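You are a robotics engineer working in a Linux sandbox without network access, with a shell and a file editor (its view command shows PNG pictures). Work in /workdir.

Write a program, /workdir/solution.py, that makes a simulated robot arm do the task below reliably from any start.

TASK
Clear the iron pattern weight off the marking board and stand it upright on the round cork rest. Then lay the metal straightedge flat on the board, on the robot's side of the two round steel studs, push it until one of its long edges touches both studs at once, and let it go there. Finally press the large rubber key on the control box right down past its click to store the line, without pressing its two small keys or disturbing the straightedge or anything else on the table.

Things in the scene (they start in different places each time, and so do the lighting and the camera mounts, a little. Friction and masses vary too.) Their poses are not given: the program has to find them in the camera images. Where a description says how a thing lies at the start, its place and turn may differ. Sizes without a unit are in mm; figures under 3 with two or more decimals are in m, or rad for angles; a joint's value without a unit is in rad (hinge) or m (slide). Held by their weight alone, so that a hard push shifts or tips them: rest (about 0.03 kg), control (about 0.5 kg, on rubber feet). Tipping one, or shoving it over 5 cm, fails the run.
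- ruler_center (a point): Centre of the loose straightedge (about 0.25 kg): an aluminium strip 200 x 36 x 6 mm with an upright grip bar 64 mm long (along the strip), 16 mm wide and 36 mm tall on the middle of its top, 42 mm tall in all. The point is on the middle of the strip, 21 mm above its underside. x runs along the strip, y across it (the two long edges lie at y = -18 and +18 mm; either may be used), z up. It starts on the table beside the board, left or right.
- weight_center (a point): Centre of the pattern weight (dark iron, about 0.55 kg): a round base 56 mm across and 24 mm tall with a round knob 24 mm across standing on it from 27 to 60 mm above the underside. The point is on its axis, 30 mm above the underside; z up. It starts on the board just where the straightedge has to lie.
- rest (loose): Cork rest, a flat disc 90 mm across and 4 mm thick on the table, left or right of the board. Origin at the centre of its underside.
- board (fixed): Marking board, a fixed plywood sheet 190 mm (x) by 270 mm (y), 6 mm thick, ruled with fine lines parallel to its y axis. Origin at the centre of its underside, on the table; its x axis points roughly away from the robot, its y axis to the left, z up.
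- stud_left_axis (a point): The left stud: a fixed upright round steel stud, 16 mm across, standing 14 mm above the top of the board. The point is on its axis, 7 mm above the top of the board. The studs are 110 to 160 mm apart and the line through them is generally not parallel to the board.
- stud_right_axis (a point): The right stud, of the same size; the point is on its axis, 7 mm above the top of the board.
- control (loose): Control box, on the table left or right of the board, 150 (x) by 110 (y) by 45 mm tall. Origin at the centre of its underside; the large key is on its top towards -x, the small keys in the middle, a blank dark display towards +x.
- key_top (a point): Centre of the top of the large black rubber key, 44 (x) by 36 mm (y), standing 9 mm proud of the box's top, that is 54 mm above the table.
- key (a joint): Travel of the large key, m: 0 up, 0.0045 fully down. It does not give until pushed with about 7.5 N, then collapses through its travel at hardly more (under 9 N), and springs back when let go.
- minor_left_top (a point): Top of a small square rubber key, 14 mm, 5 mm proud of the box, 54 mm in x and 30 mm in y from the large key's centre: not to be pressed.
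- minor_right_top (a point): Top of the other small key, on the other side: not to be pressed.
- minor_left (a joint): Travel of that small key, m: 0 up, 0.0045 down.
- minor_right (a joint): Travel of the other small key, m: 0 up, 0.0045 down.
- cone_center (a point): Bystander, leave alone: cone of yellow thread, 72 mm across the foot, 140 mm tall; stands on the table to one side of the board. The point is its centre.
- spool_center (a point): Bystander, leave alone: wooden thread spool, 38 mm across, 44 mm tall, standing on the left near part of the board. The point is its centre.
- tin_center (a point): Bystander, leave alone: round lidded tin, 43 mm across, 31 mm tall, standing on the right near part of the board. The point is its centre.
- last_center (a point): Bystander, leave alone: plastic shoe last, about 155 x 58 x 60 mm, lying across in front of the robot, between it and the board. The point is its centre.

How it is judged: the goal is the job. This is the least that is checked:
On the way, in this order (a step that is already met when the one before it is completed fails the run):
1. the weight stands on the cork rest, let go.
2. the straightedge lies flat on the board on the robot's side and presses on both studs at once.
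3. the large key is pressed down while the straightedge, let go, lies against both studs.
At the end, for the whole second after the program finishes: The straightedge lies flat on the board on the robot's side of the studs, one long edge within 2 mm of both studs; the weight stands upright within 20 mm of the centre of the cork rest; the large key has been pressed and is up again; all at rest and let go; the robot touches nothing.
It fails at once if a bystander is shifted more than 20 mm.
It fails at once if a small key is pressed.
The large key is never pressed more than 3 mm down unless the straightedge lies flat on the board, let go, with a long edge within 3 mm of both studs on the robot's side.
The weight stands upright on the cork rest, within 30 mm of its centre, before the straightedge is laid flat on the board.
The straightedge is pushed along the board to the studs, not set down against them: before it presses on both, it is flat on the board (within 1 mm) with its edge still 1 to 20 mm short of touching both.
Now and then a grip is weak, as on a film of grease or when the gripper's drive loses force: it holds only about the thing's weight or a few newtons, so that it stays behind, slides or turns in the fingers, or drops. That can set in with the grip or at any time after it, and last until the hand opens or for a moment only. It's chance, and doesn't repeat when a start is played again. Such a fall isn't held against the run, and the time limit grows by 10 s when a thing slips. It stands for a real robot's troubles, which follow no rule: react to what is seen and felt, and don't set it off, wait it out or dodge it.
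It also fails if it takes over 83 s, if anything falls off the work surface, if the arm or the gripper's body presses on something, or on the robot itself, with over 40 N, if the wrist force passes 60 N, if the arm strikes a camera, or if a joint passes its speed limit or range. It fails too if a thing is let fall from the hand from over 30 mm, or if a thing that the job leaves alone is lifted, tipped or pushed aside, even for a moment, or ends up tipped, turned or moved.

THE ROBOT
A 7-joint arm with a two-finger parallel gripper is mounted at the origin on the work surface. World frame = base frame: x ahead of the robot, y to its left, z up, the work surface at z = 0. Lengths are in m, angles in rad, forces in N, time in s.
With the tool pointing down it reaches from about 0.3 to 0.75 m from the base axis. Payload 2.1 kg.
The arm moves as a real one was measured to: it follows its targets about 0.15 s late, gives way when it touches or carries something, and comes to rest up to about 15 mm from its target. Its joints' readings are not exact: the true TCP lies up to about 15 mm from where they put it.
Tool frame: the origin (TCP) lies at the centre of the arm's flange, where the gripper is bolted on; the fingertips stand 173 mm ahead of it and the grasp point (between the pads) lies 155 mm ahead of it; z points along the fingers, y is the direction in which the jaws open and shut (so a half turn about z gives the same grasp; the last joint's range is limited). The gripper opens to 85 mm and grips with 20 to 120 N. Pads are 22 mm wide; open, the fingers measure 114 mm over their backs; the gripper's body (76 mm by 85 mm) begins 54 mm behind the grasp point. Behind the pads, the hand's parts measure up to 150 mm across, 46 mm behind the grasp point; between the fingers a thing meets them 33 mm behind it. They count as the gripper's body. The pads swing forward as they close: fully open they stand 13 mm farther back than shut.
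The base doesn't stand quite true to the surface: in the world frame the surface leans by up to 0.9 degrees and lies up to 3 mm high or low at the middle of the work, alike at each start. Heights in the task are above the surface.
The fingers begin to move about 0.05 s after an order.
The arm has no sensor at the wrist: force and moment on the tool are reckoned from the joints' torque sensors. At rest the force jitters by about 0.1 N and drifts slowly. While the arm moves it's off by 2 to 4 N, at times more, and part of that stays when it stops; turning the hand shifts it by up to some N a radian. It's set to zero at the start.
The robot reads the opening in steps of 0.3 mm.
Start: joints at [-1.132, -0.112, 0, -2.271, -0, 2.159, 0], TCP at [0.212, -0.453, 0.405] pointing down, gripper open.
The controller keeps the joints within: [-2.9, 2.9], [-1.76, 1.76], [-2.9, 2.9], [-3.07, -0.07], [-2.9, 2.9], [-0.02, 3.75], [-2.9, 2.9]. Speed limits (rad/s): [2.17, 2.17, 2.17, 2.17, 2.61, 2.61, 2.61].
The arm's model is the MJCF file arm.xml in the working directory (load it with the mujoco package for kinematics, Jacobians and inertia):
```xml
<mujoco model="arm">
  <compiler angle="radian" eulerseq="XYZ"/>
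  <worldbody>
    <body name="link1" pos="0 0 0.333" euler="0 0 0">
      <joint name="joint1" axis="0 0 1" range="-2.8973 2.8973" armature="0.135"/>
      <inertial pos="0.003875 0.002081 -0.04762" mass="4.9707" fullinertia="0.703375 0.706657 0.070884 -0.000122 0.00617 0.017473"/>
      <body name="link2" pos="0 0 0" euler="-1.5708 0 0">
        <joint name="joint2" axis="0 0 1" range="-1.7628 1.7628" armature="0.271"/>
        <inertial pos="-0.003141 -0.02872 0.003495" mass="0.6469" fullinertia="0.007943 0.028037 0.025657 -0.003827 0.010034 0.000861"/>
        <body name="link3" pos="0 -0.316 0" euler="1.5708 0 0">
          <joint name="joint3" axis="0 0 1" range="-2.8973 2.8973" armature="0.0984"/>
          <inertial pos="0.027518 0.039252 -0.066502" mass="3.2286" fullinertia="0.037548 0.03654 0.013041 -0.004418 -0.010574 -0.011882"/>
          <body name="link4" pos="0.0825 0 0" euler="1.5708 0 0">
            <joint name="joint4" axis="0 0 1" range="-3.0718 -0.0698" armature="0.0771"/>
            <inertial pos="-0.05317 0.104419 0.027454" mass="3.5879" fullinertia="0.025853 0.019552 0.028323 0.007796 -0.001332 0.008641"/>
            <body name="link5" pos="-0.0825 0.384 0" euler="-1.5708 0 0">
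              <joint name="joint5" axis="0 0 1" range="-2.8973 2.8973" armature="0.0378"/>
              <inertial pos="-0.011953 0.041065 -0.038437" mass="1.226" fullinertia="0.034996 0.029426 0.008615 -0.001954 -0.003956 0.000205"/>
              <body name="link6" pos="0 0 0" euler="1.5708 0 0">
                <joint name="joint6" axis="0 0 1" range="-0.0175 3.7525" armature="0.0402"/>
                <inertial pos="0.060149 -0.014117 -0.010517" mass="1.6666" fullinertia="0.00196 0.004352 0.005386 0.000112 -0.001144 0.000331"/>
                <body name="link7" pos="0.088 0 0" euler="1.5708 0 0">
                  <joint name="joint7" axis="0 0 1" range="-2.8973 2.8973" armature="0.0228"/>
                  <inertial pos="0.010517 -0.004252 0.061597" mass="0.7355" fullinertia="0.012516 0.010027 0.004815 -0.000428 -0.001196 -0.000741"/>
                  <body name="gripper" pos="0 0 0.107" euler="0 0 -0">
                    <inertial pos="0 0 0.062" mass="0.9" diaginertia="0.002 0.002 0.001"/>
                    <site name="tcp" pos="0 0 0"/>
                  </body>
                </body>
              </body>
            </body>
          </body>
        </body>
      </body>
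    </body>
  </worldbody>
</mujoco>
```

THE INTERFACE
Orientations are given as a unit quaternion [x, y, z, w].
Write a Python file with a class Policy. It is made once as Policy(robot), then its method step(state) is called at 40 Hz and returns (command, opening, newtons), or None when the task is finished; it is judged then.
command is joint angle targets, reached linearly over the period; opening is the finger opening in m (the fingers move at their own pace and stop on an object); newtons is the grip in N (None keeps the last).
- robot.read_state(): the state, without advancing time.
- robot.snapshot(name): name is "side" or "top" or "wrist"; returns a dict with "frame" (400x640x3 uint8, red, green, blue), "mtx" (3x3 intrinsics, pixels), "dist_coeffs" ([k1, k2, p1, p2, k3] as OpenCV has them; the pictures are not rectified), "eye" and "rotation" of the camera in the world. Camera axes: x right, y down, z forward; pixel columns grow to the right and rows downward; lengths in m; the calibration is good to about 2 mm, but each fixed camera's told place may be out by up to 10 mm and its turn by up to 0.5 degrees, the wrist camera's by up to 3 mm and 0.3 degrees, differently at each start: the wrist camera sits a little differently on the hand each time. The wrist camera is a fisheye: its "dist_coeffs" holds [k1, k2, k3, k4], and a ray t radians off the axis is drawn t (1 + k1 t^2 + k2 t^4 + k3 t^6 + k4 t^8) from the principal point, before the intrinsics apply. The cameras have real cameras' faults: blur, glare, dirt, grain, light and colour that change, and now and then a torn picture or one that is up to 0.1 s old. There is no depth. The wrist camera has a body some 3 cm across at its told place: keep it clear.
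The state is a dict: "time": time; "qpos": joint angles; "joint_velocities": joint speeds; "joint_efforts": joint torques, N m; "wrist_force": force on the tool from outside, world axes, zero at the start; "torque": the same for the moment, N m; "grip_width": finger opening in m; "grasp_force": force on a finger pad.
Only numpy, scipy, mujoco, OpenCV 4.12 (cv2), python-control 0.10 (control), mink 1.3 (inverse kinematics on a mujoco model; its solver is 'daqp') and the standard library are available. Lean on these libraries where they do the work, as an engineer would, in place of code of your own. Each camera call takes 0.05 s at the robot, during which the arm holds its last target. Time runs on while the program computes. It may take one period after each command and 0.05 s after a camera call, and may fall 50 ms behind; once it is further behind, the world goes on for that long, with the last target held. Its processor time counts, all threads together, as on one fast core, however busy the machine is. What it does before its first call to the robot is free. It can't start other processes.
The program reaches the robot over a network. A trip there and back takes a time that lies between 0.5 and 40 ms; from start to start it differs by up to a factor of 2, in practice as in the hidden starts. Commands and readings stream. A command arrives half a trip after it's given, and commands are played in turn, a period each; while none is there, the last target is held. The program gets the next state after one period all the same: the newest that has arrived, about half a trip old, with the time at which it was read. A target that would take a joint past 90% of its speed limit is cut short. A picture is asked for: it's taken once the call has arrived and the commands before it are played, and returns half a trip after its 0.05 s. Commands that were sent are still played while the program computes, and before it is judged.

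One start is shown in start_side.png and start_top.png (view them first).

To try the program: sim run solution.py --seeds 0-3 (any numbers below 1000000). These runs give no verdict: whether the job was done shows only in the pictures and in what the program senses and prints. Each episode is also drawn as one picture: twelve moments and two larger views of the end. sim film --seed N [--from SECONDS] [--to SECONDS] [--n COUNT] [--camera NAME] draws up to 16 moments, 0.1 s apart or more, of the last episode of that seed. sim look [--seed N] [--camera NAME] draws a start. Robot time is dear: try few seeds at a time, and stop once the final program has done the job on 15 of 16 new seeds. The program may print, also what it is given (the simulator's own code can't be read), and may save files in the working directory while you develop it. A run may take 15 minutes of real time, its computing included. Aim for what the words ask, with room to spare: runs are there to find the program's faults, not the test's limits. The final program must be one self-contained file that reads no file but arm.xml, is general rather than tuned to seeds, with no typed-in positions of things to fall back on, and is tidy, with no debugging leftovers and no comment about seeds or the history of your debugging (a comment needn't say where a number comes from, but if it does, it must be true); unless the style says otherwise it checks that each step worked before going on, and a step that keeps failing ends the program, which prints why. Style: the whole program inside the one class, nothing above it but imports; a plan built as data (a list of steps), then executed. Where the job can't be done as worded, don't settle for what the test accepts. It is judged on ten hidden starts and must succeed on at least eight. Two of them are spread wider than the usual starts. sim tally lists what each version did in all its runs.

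View /workdir/start_side.png

View /workdir/start_top.png

```bash
cd /workdir; ls -la; sim --help; sim run --help; sim look --help; sim film --help; nproc; python -V
```

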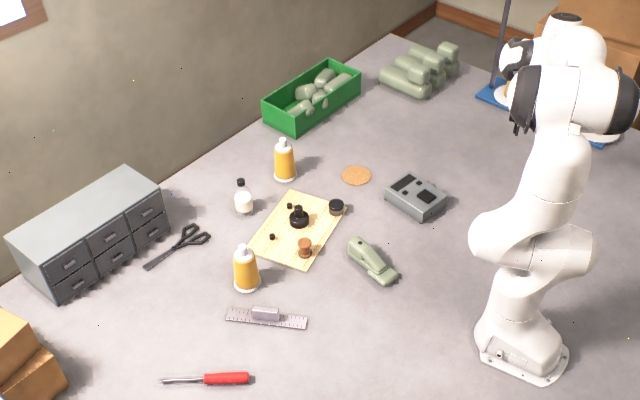

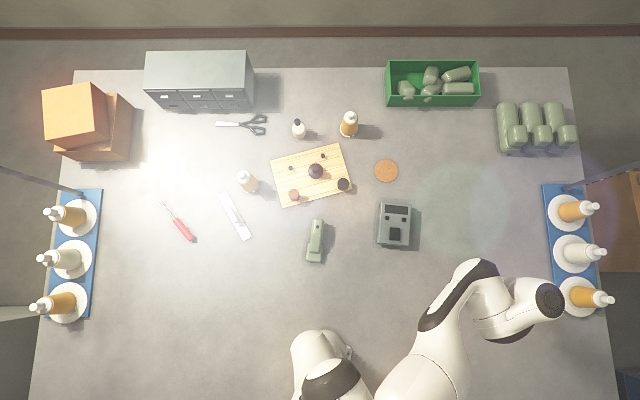

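```text
total 644
drwxr-xr-x  3 agent agent   4096 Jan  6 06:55 .
drwxr-xr-x 23 root  root    4096 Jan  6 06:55 ..
-rw-r--r--  1 agent agent   2530 Jan  1  1970 arm.xml
drwxr-xr-x  2 agent agent   4096 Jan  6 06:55 pics
-rw-r--r--  1 agent agent 300587 Jan  1  1970 start_side.png
-rw-r--r--  1 agent agent 337229 Jan  1  1970 start_top.png
usage: sim [-h] {run,look,film,tally} ...

positional arguments:
  {run,look,film,tally}

options:
  -h, --help            show this help message and exit
usage: sim run [-h] [--seeds SEEDS] [--film] program

positional arguments:
  program

options:
  -h, --help     show this help message and exit
  --seeds SEEDS
  --film
usage: sim look [-h] [--seed SEED] [--camera CAMERA]

options:
  -h, --help       show this help message and exit
  --seed SEED
  --camera CAMERA
usage: sim film [-h] [--seed SEED] [--from START] [--to STOP] [--n N]
                [--camera CAMERA]

options:
  -h, --help       show this help message and exit
  --seed SEED
  --from START
  --to STOP
  --n N
  --camera CAMERA
4
Python 3.13.15
```

```bash
cd /workdir; for s in 1 2 3 4 5 6; do sim look --seed $s --camera top; done; sim look --seed 1 --camera wrist; sim look --seed 1; ls pics; sim tally
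```

```text
picture: /workdir/pics/look_1.png
picture: /workdir/pics/look_2.png
picture: /workdir/pics/look_3.png
picture: /workdir/pics/look_4.png
picture: /workdir/pics/look_5.png
picture: /workdir/pics/look_6.png
picture: /workdir/pics/look_7.png
picture: /workdir/pics/look_8.png
look_1.png
look_2.png
look_3.png
look_4.png
look_5.png
look_6.png
look_7.png
look_8.png
no runs yet
```

```bash
cd /workdir; python -c "
import cv2,numpy as np
im=[cv2.imread(f'pics/look_{i}.png') for i in range(1,9)]
print([i.shape for i in im])
cv2.imwrite('m.png',np.vstack([np.hstack(im[i:i+2]) for i in (0,2,4)]))"
```

View /workdir/m.png

View /workdir/pics/look_7.png

```text
[(400, 640, 3), (400, 640, 3), (400, 640, 3), (400, 640, 3), (400, 640, 3), (400, 640, 3), (400, 640, 3), (400, 640, 3)]
```

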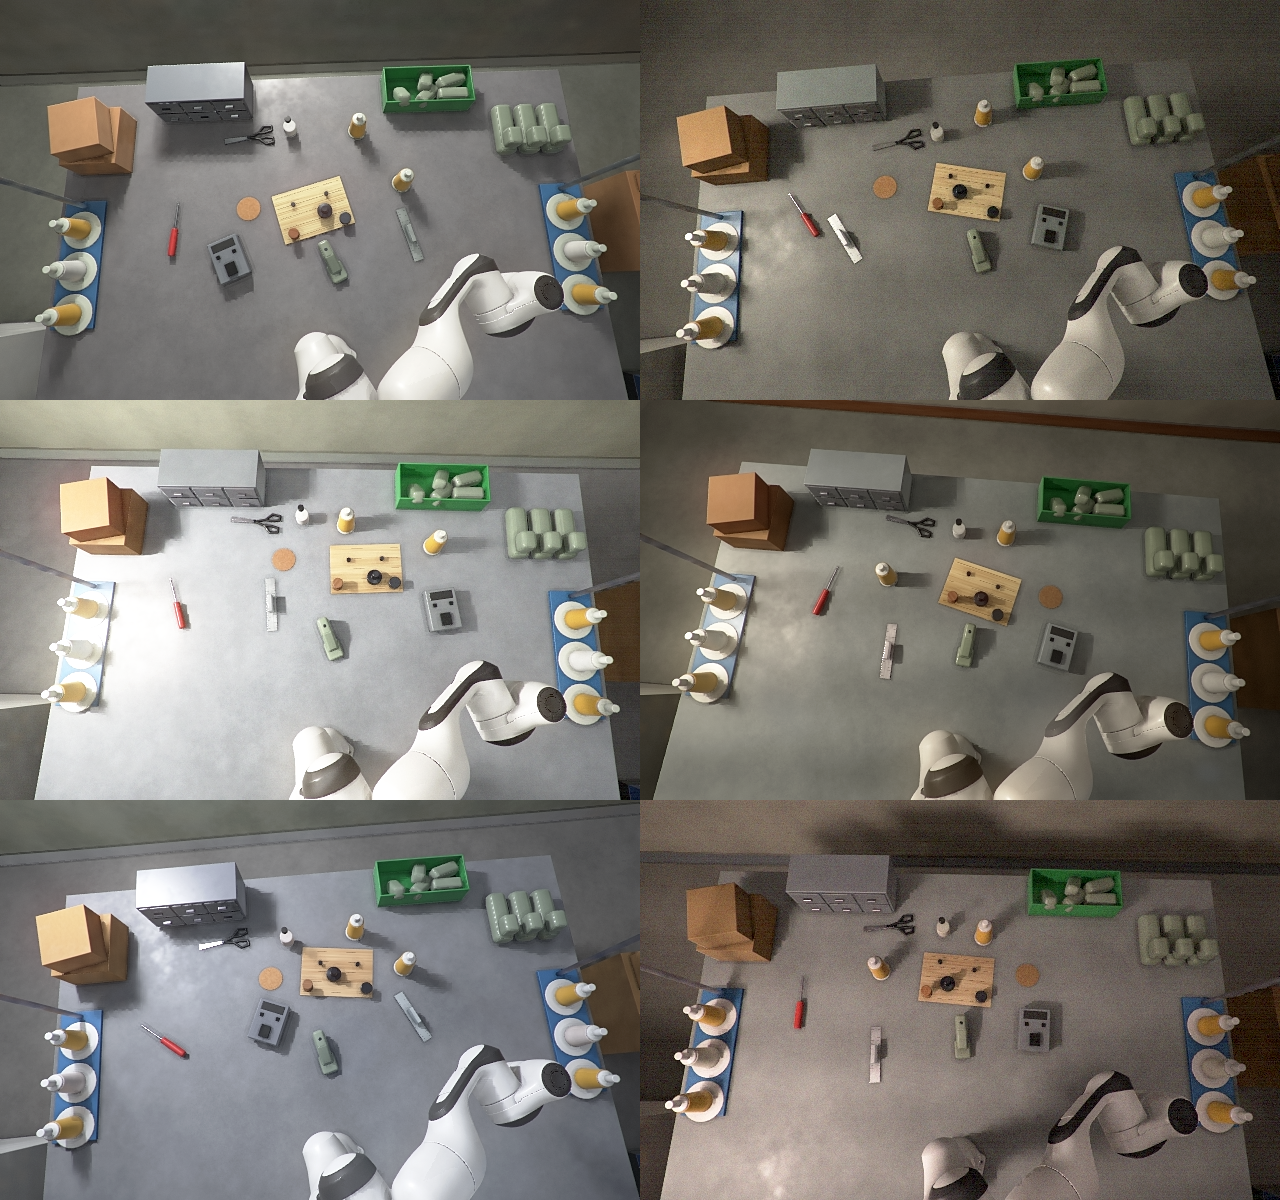

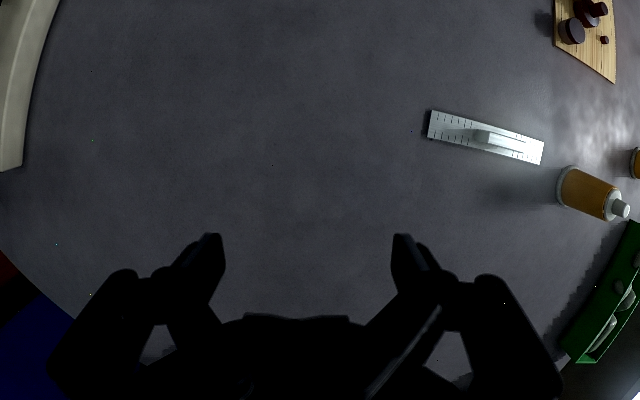

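```bash
cd /workdir; mkdir -p d; cat > p0.py <<'E'
import numpy as np, mujoco, pickle, os, sys
np.set_printoptions(precision=4,suppress=True,linewidth=150)
class Policy:
    def __init__(s,robot):
        s.r=robot; s.m=mujoco.MjModel.from_xml_path('arm.xml'); s.d=mujoco.MjData(s.m)
    def step(s,st):
        print(st, dir(s.r), os.getcwd(), sys.argv)
        s.d.qpos[:]=st['qpos']; mujoco.mj_kinematics(s.m,s.d)
        p=s.d.site_xpos[0]; R=s.d.site_xmat[0].reshape(3,3); print(p,R)
        for c in ('top','side','wrist'):
            x=s.r.snapshot(c); print(c,{k:v for k,v in x.items() if k!='frame'})
        print(R.T@(x['eye']-p), R.T@np.array(x['rotation']) if np.size(x['rotation'])==9 else '')
        return None
E
sim run p0.py --seeds 0
```

```text
seed 0: ran (1.57 s)
  peaks (forces smoothed over 0.04 s; joint_speed as a share of its limit): {'wrist_N': 0.06, 'joint_speed': 0.0}
  printed:
    {'time': 0.0, 'qpos': array([-1.132 , -0.1082,  0.    , -2.2703, -0.    ,  2.1592,  0.    ]), 'joint_velocities': array([-0.0021, -0.0018, -0.002 , -0.0007,  0.0008,  0.0023,  0.0001]), 'joint_efforts': array([  0.1323, -26.8895,   0.054 ,  22.84  ,   0.5778,   2.5294,  -0.0495]), 'wrist_force': array([0., 0., 0.]), 'torque': array([-0.0038, -0.0024, -0.0057]), 'grasp_force': 0.0, 'grip_width': 0.08526399999999999} ['Unreachable', '__class__', '__delattr__', '__dict__', '__dir__', '__doc__', '__eq__', '__format__', '__ge__', '__getattribute__', '__getstate__', '__gt__', '__hash__', '__init__', '__init_subclass__', '__le__', '__lt__', '__module__', '__ne__', '__new__', '__reduce__', '__reduce_ex__', '__repr__', '__setattr__', '__sizeof__', '__str__', '__subclasshook__', '__weakref__', 'read_state', 'snapshot'] /workdir ['-c', '4', 'p0.py']
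    [ 0.2126 -0.453   0.4032] [[ 0.4248 -0.9053 -0.0013]
     [-0.9053 -0.4248  0.0027]
     [-0.003  -0.     -1.    ]]
    top {'mtx': array([[359.5   ,   0.    , 327.5389],
           [  0.    , 359.1111, 200.    ],
           [  0.    ,   0.    ,   1.    ]]), 'dist_coeffs': array([-0.0546,  0.0641,  0.0003, -0.    , -0.0207]), 'eye': array([ 0.2716, -0.0205,  1.3005]), 'rotation': array([-0.6938,  0.7124, -0.0744,  0.0751])}
    side {'mtx': array([[662.2,   0. , 337.2],
           [  0. , 662.2, 217.1],
           [  0. ,   0. ,   1. ]]), 'dist_coeffs': array([0.0486, 0.    , 0.    , 0.    , 0.    ]), 'eye': array([-0.2761,  0.954 ,  1.322 ]), 'rotation': array([-0.3244,  0.865 , -0.3617,  0.1253])}
    wrist {'mtx': array([[299.452,   0.   , 323.8  ],
           [  0.   , 299.64 , 184.608],
           [  0.   ,   0.   ,   1.   ]]), 'dist_coeffs': array([-0.0207, -0.0039,  0.0027, -0.0013]), 'eye': array([ 0.189 , -0.3878,  0.3719]), 'rotation': array([0.9668, 0.2156, 0.03  , 0.1339])}
    [-0.0689 -0.0063  0.0315] 
1 run
```

```bash
cd /workdir; cat > p1.py <<'E'
import numpy as np, mujoco, pickle, os, sys, mink, glob
from scipy.spatial.transform import Rotation as Ro
np.set_printoptions(precision=4,suppress=True,linewidth=150)
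class Policy:
    def __init__(s,robot):
        s.r=robot; s.m=mujoco.MjModel.from_xml_path('arm.xml'); s.d=mujoco.MjData(s.m)
        s.cfg=mink.Configuration(s.m); s.t=mink.FrameTask('tcp','site',1.,1.); s.p=mink.PostureTask(s.m,1e-3)
        s.g=s.run(); s.log=[]; s.pics=[]
    def fk(s,q):
        s.d.qpos[:]=q; mujoco.mj_kinematics(s.m,s.d); return s.d.site_xpos[0].copy(), s.d.site_xmat[0].reshape(3,3).copy()
    def ik(s,p,yaw):
        R=(Ro.from_euler('z',yaw)*Ro.from_euler('x',np.pi)).as_matrix()
        s.t.set_target(mink.SE3.from_rotation_and_translation(mink.SO3.from_matrix(R),p))
        for i in range(2): s.cfg.integrate_inplace(mink.solve_ik(s.cfg,[s.t,s.p],1.,'daqp',1e-6),1.)
        return s.cfg.q.copy()
    def snap(s,c):
        x=s.r.snapshot(c); x['name']=c; x['q']=s.st['qpos']; x['t']=s.st['time']; s.pics.append(x)
    def run(s):
        s.cfg.update(s.st['qpos']); s.p.set_target(s.st['qpos'])
        for c in ('top','top','side','side','wrist'): s.snap(c)
        p,R=s.fk(s.st['qpos']); cur=np.r_[p,np.arctan2(R[1,0],R[0,0])]
        for goal,T in (([.5,0,.53,0],2.2),([.55,0,.36,0],1.2),([.47,.3,.36,0],1.5),([.47,-.3,.36,0],2.2)):
            goal=np.array(goal); n=int(T*40)
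            for i in range(n+30):
                u=min(1,(i+1)/n); x=cur+(goal-cur)*u**3*(10-15*u+6*u*u)
                q=s.ik(x[:3],x[3]); s.log.append((s.st,q,x)); yield q,.085,None
            cur=goal; s.snap('wrist'); s.snap('wrist')
            p,R=s.fk(s.st['qpos']); print(p-goal[:3],R[:,2],s.st['qpos']-q,s.st['wrist_force'])
        pickle.dump((s.pics,s.log),open(f'd/s{len(glob.glob("d/s*.pkl"))}_{os.getpid()}.pkl','wb'))
    def step(s,st):
        s.st=st; return next(s.g,None)
E
sim run p1.py --seeds 0-3; ls d
```

```text
seed 0: ran (12.59 s)
  peaks (forces smoothed over 0.04 s; joint_speed as a share of its limit): {'wrist_N': 1.74, 'joint_speed': 0.44}
  printed:
    [-0.0015 -0.0002 -0.0038] [ 0.0214  0.0062 -0.9998] [-0.0005 -0.0119 -0.0016 -0.0251  0.0151  0.0348  0.0122] [-4.2196 -1.817  -1.1815]
    [-0.0012 -0.0007 -0.0037] [-0.0175  0.0182 -0.9997] [-0.0167  0.0068  0.0149  0.0001  0.0176 -0.0121 -0.0294] [-5.5235 -1.9397 -0.6263]
    [-0.003  -0.0026 -0.0017] [-0.0086  0.0047 -1.    ] [-0.013  -0.0091  0.0099 -0.0141  0.0172  0.0028 -0.0281] [-4.1105 -1.3395 -0.7349]
    [-0.0013  0.0016 -0.0036] [ 0.0208 -0.0021 -0.9998] [ 0.0019 -0.0041 -0.0021 -0.02    0.0128  0.0351  0.0131] [-4.4652 -0.6569 -0.2526]
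seed 1: ran (12.57 s)
  peaks (forces smoothed over 0.04 s; joint_speed as a share of its limit): {'wrist_N': 1.74, 'joint_speed': 0.44}
  printed:
    [-0.0015 -0.0002 -0.0038] [ 0.0214  0.0062 -0.9998] [-0.0005 -0.012  -0.0016 -0.0252  0.0151  0.0349  0.0121] [-0.005   3.8581 -0.6772]
    [-0.0012 -0.0006 -0.0037] [-0.0175  0.0183 -0.9997] [-0.0167  0.0068  0.015   0.0001  0.0176 -0.0121 -0.0294] [1.2742 3.3959 1.0365]
    [-0.003  -0.0026 -0.0017] [-0.0086  0.0047 -1.    ] [-0.013  -0.0091  0.0099 -0.0141  0.0172  0.0028 -0.0281] [0.2147 2.8093 0.5179]
    [-0.0013  0.0016 -0.0036] [ 0.0208 -0.0021 -0.9998] [ 0.0019 -0.0041 -0.0021 -0.02    0.0128  0.0351  0.0131] [1.9646 3.458  0.155 ]
seed 2: ran (12.47 s)
  peaks (forces smoothed over 0.04 s; joint_speed as a share of its limit): {'wrist_N': 1.74, 'joint_speed': 0.44}
  printed:
    [-0.0015 -0.0002 -0.0038] [ 0.0214  0.0062 -0.9998] [-0.0005 -0.012  -0.0016 -0.0251  0.0151  0.0349  0.0121] [ 0.1135 -0.0539 -0.4317]
    [-0.0012 -0.0006 -0.0037] [-0.0176  0.0182 -0.9997] [-0.0167  0.0068  0.015   0.0001  0.0175 -0.0122 -0.0294] [0.8753 0.7569 0.0315]
    [-0.003  -0.0026 -0.0017] [-0.0087  0.0047 -1.    ] [-0.013  -0.0091  0.0099 -0.0141  0.0172  0.0028 -0.0281] [-1.6351  0.9335  0.4155]
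    [-0.0013  0.0016 -0.0036] [ 0.0208 -0.0021 -0.9998] [ 0.0019 -0.0041 -0.0021 -0.02    0.0128  0.0351  0.0131] [ 0.3959  0.2894 -0.9624]
seed 3: ran (12.59 s)
  peaks (forces smoothed over 0.04 s; joint_speed as a share of its limit): {'wrist_N': 1.74, 'joint_speed': 0.44}
  printed:
    [-0.0015 -0.0002 -0.0038] [ 0.0214  0.0062 -0.9998] [-0.0005 -0.012  -0.0016 -0.0251  0.015   0.0348  0.0122] [-1.7776 -1.1372 -1.5189]
    [-0.0012 -0.0006 -0.0037] [-0.0175  0.0182 -0.9997] [-0.0167  0.0068  0.015   0.0001  0.0176 -0.0121 -0.0294] [-1.4556  0.3195 -1.0288]
    [-0.003  -0.0026 -0.0017] [-0.0086  0.0047 -1.    ] [-0.013  -0.0091  0.0099 -0.0141  0.0172  0.0028 -0.0281] [-1.4554 -1.2499 -1.2847]
    [-0.0013  0.0016 -0.0036] [ 0.0208 -0.0021 -0.9998] [ 0.0019 -0.0041 -0.0021 -0.02    0.0128  0.0351  0.0131] [-2.0473 -0.0344 -1.7758]
seed 0 drawn, picture: /workdir/pics/film_5_0.png
seed 1 drawn, picture: /workdir/pics/film_5_1.png
seed 2 drawn, picture: /workdir/pics/film_5_2.png
seed 3 drawn, picture: /workdir/pics/film_5_3.png
4 run
s0_1548.pkl
s1_1549.pkl
s2_1552.pkl
s3_1547.pkl
```

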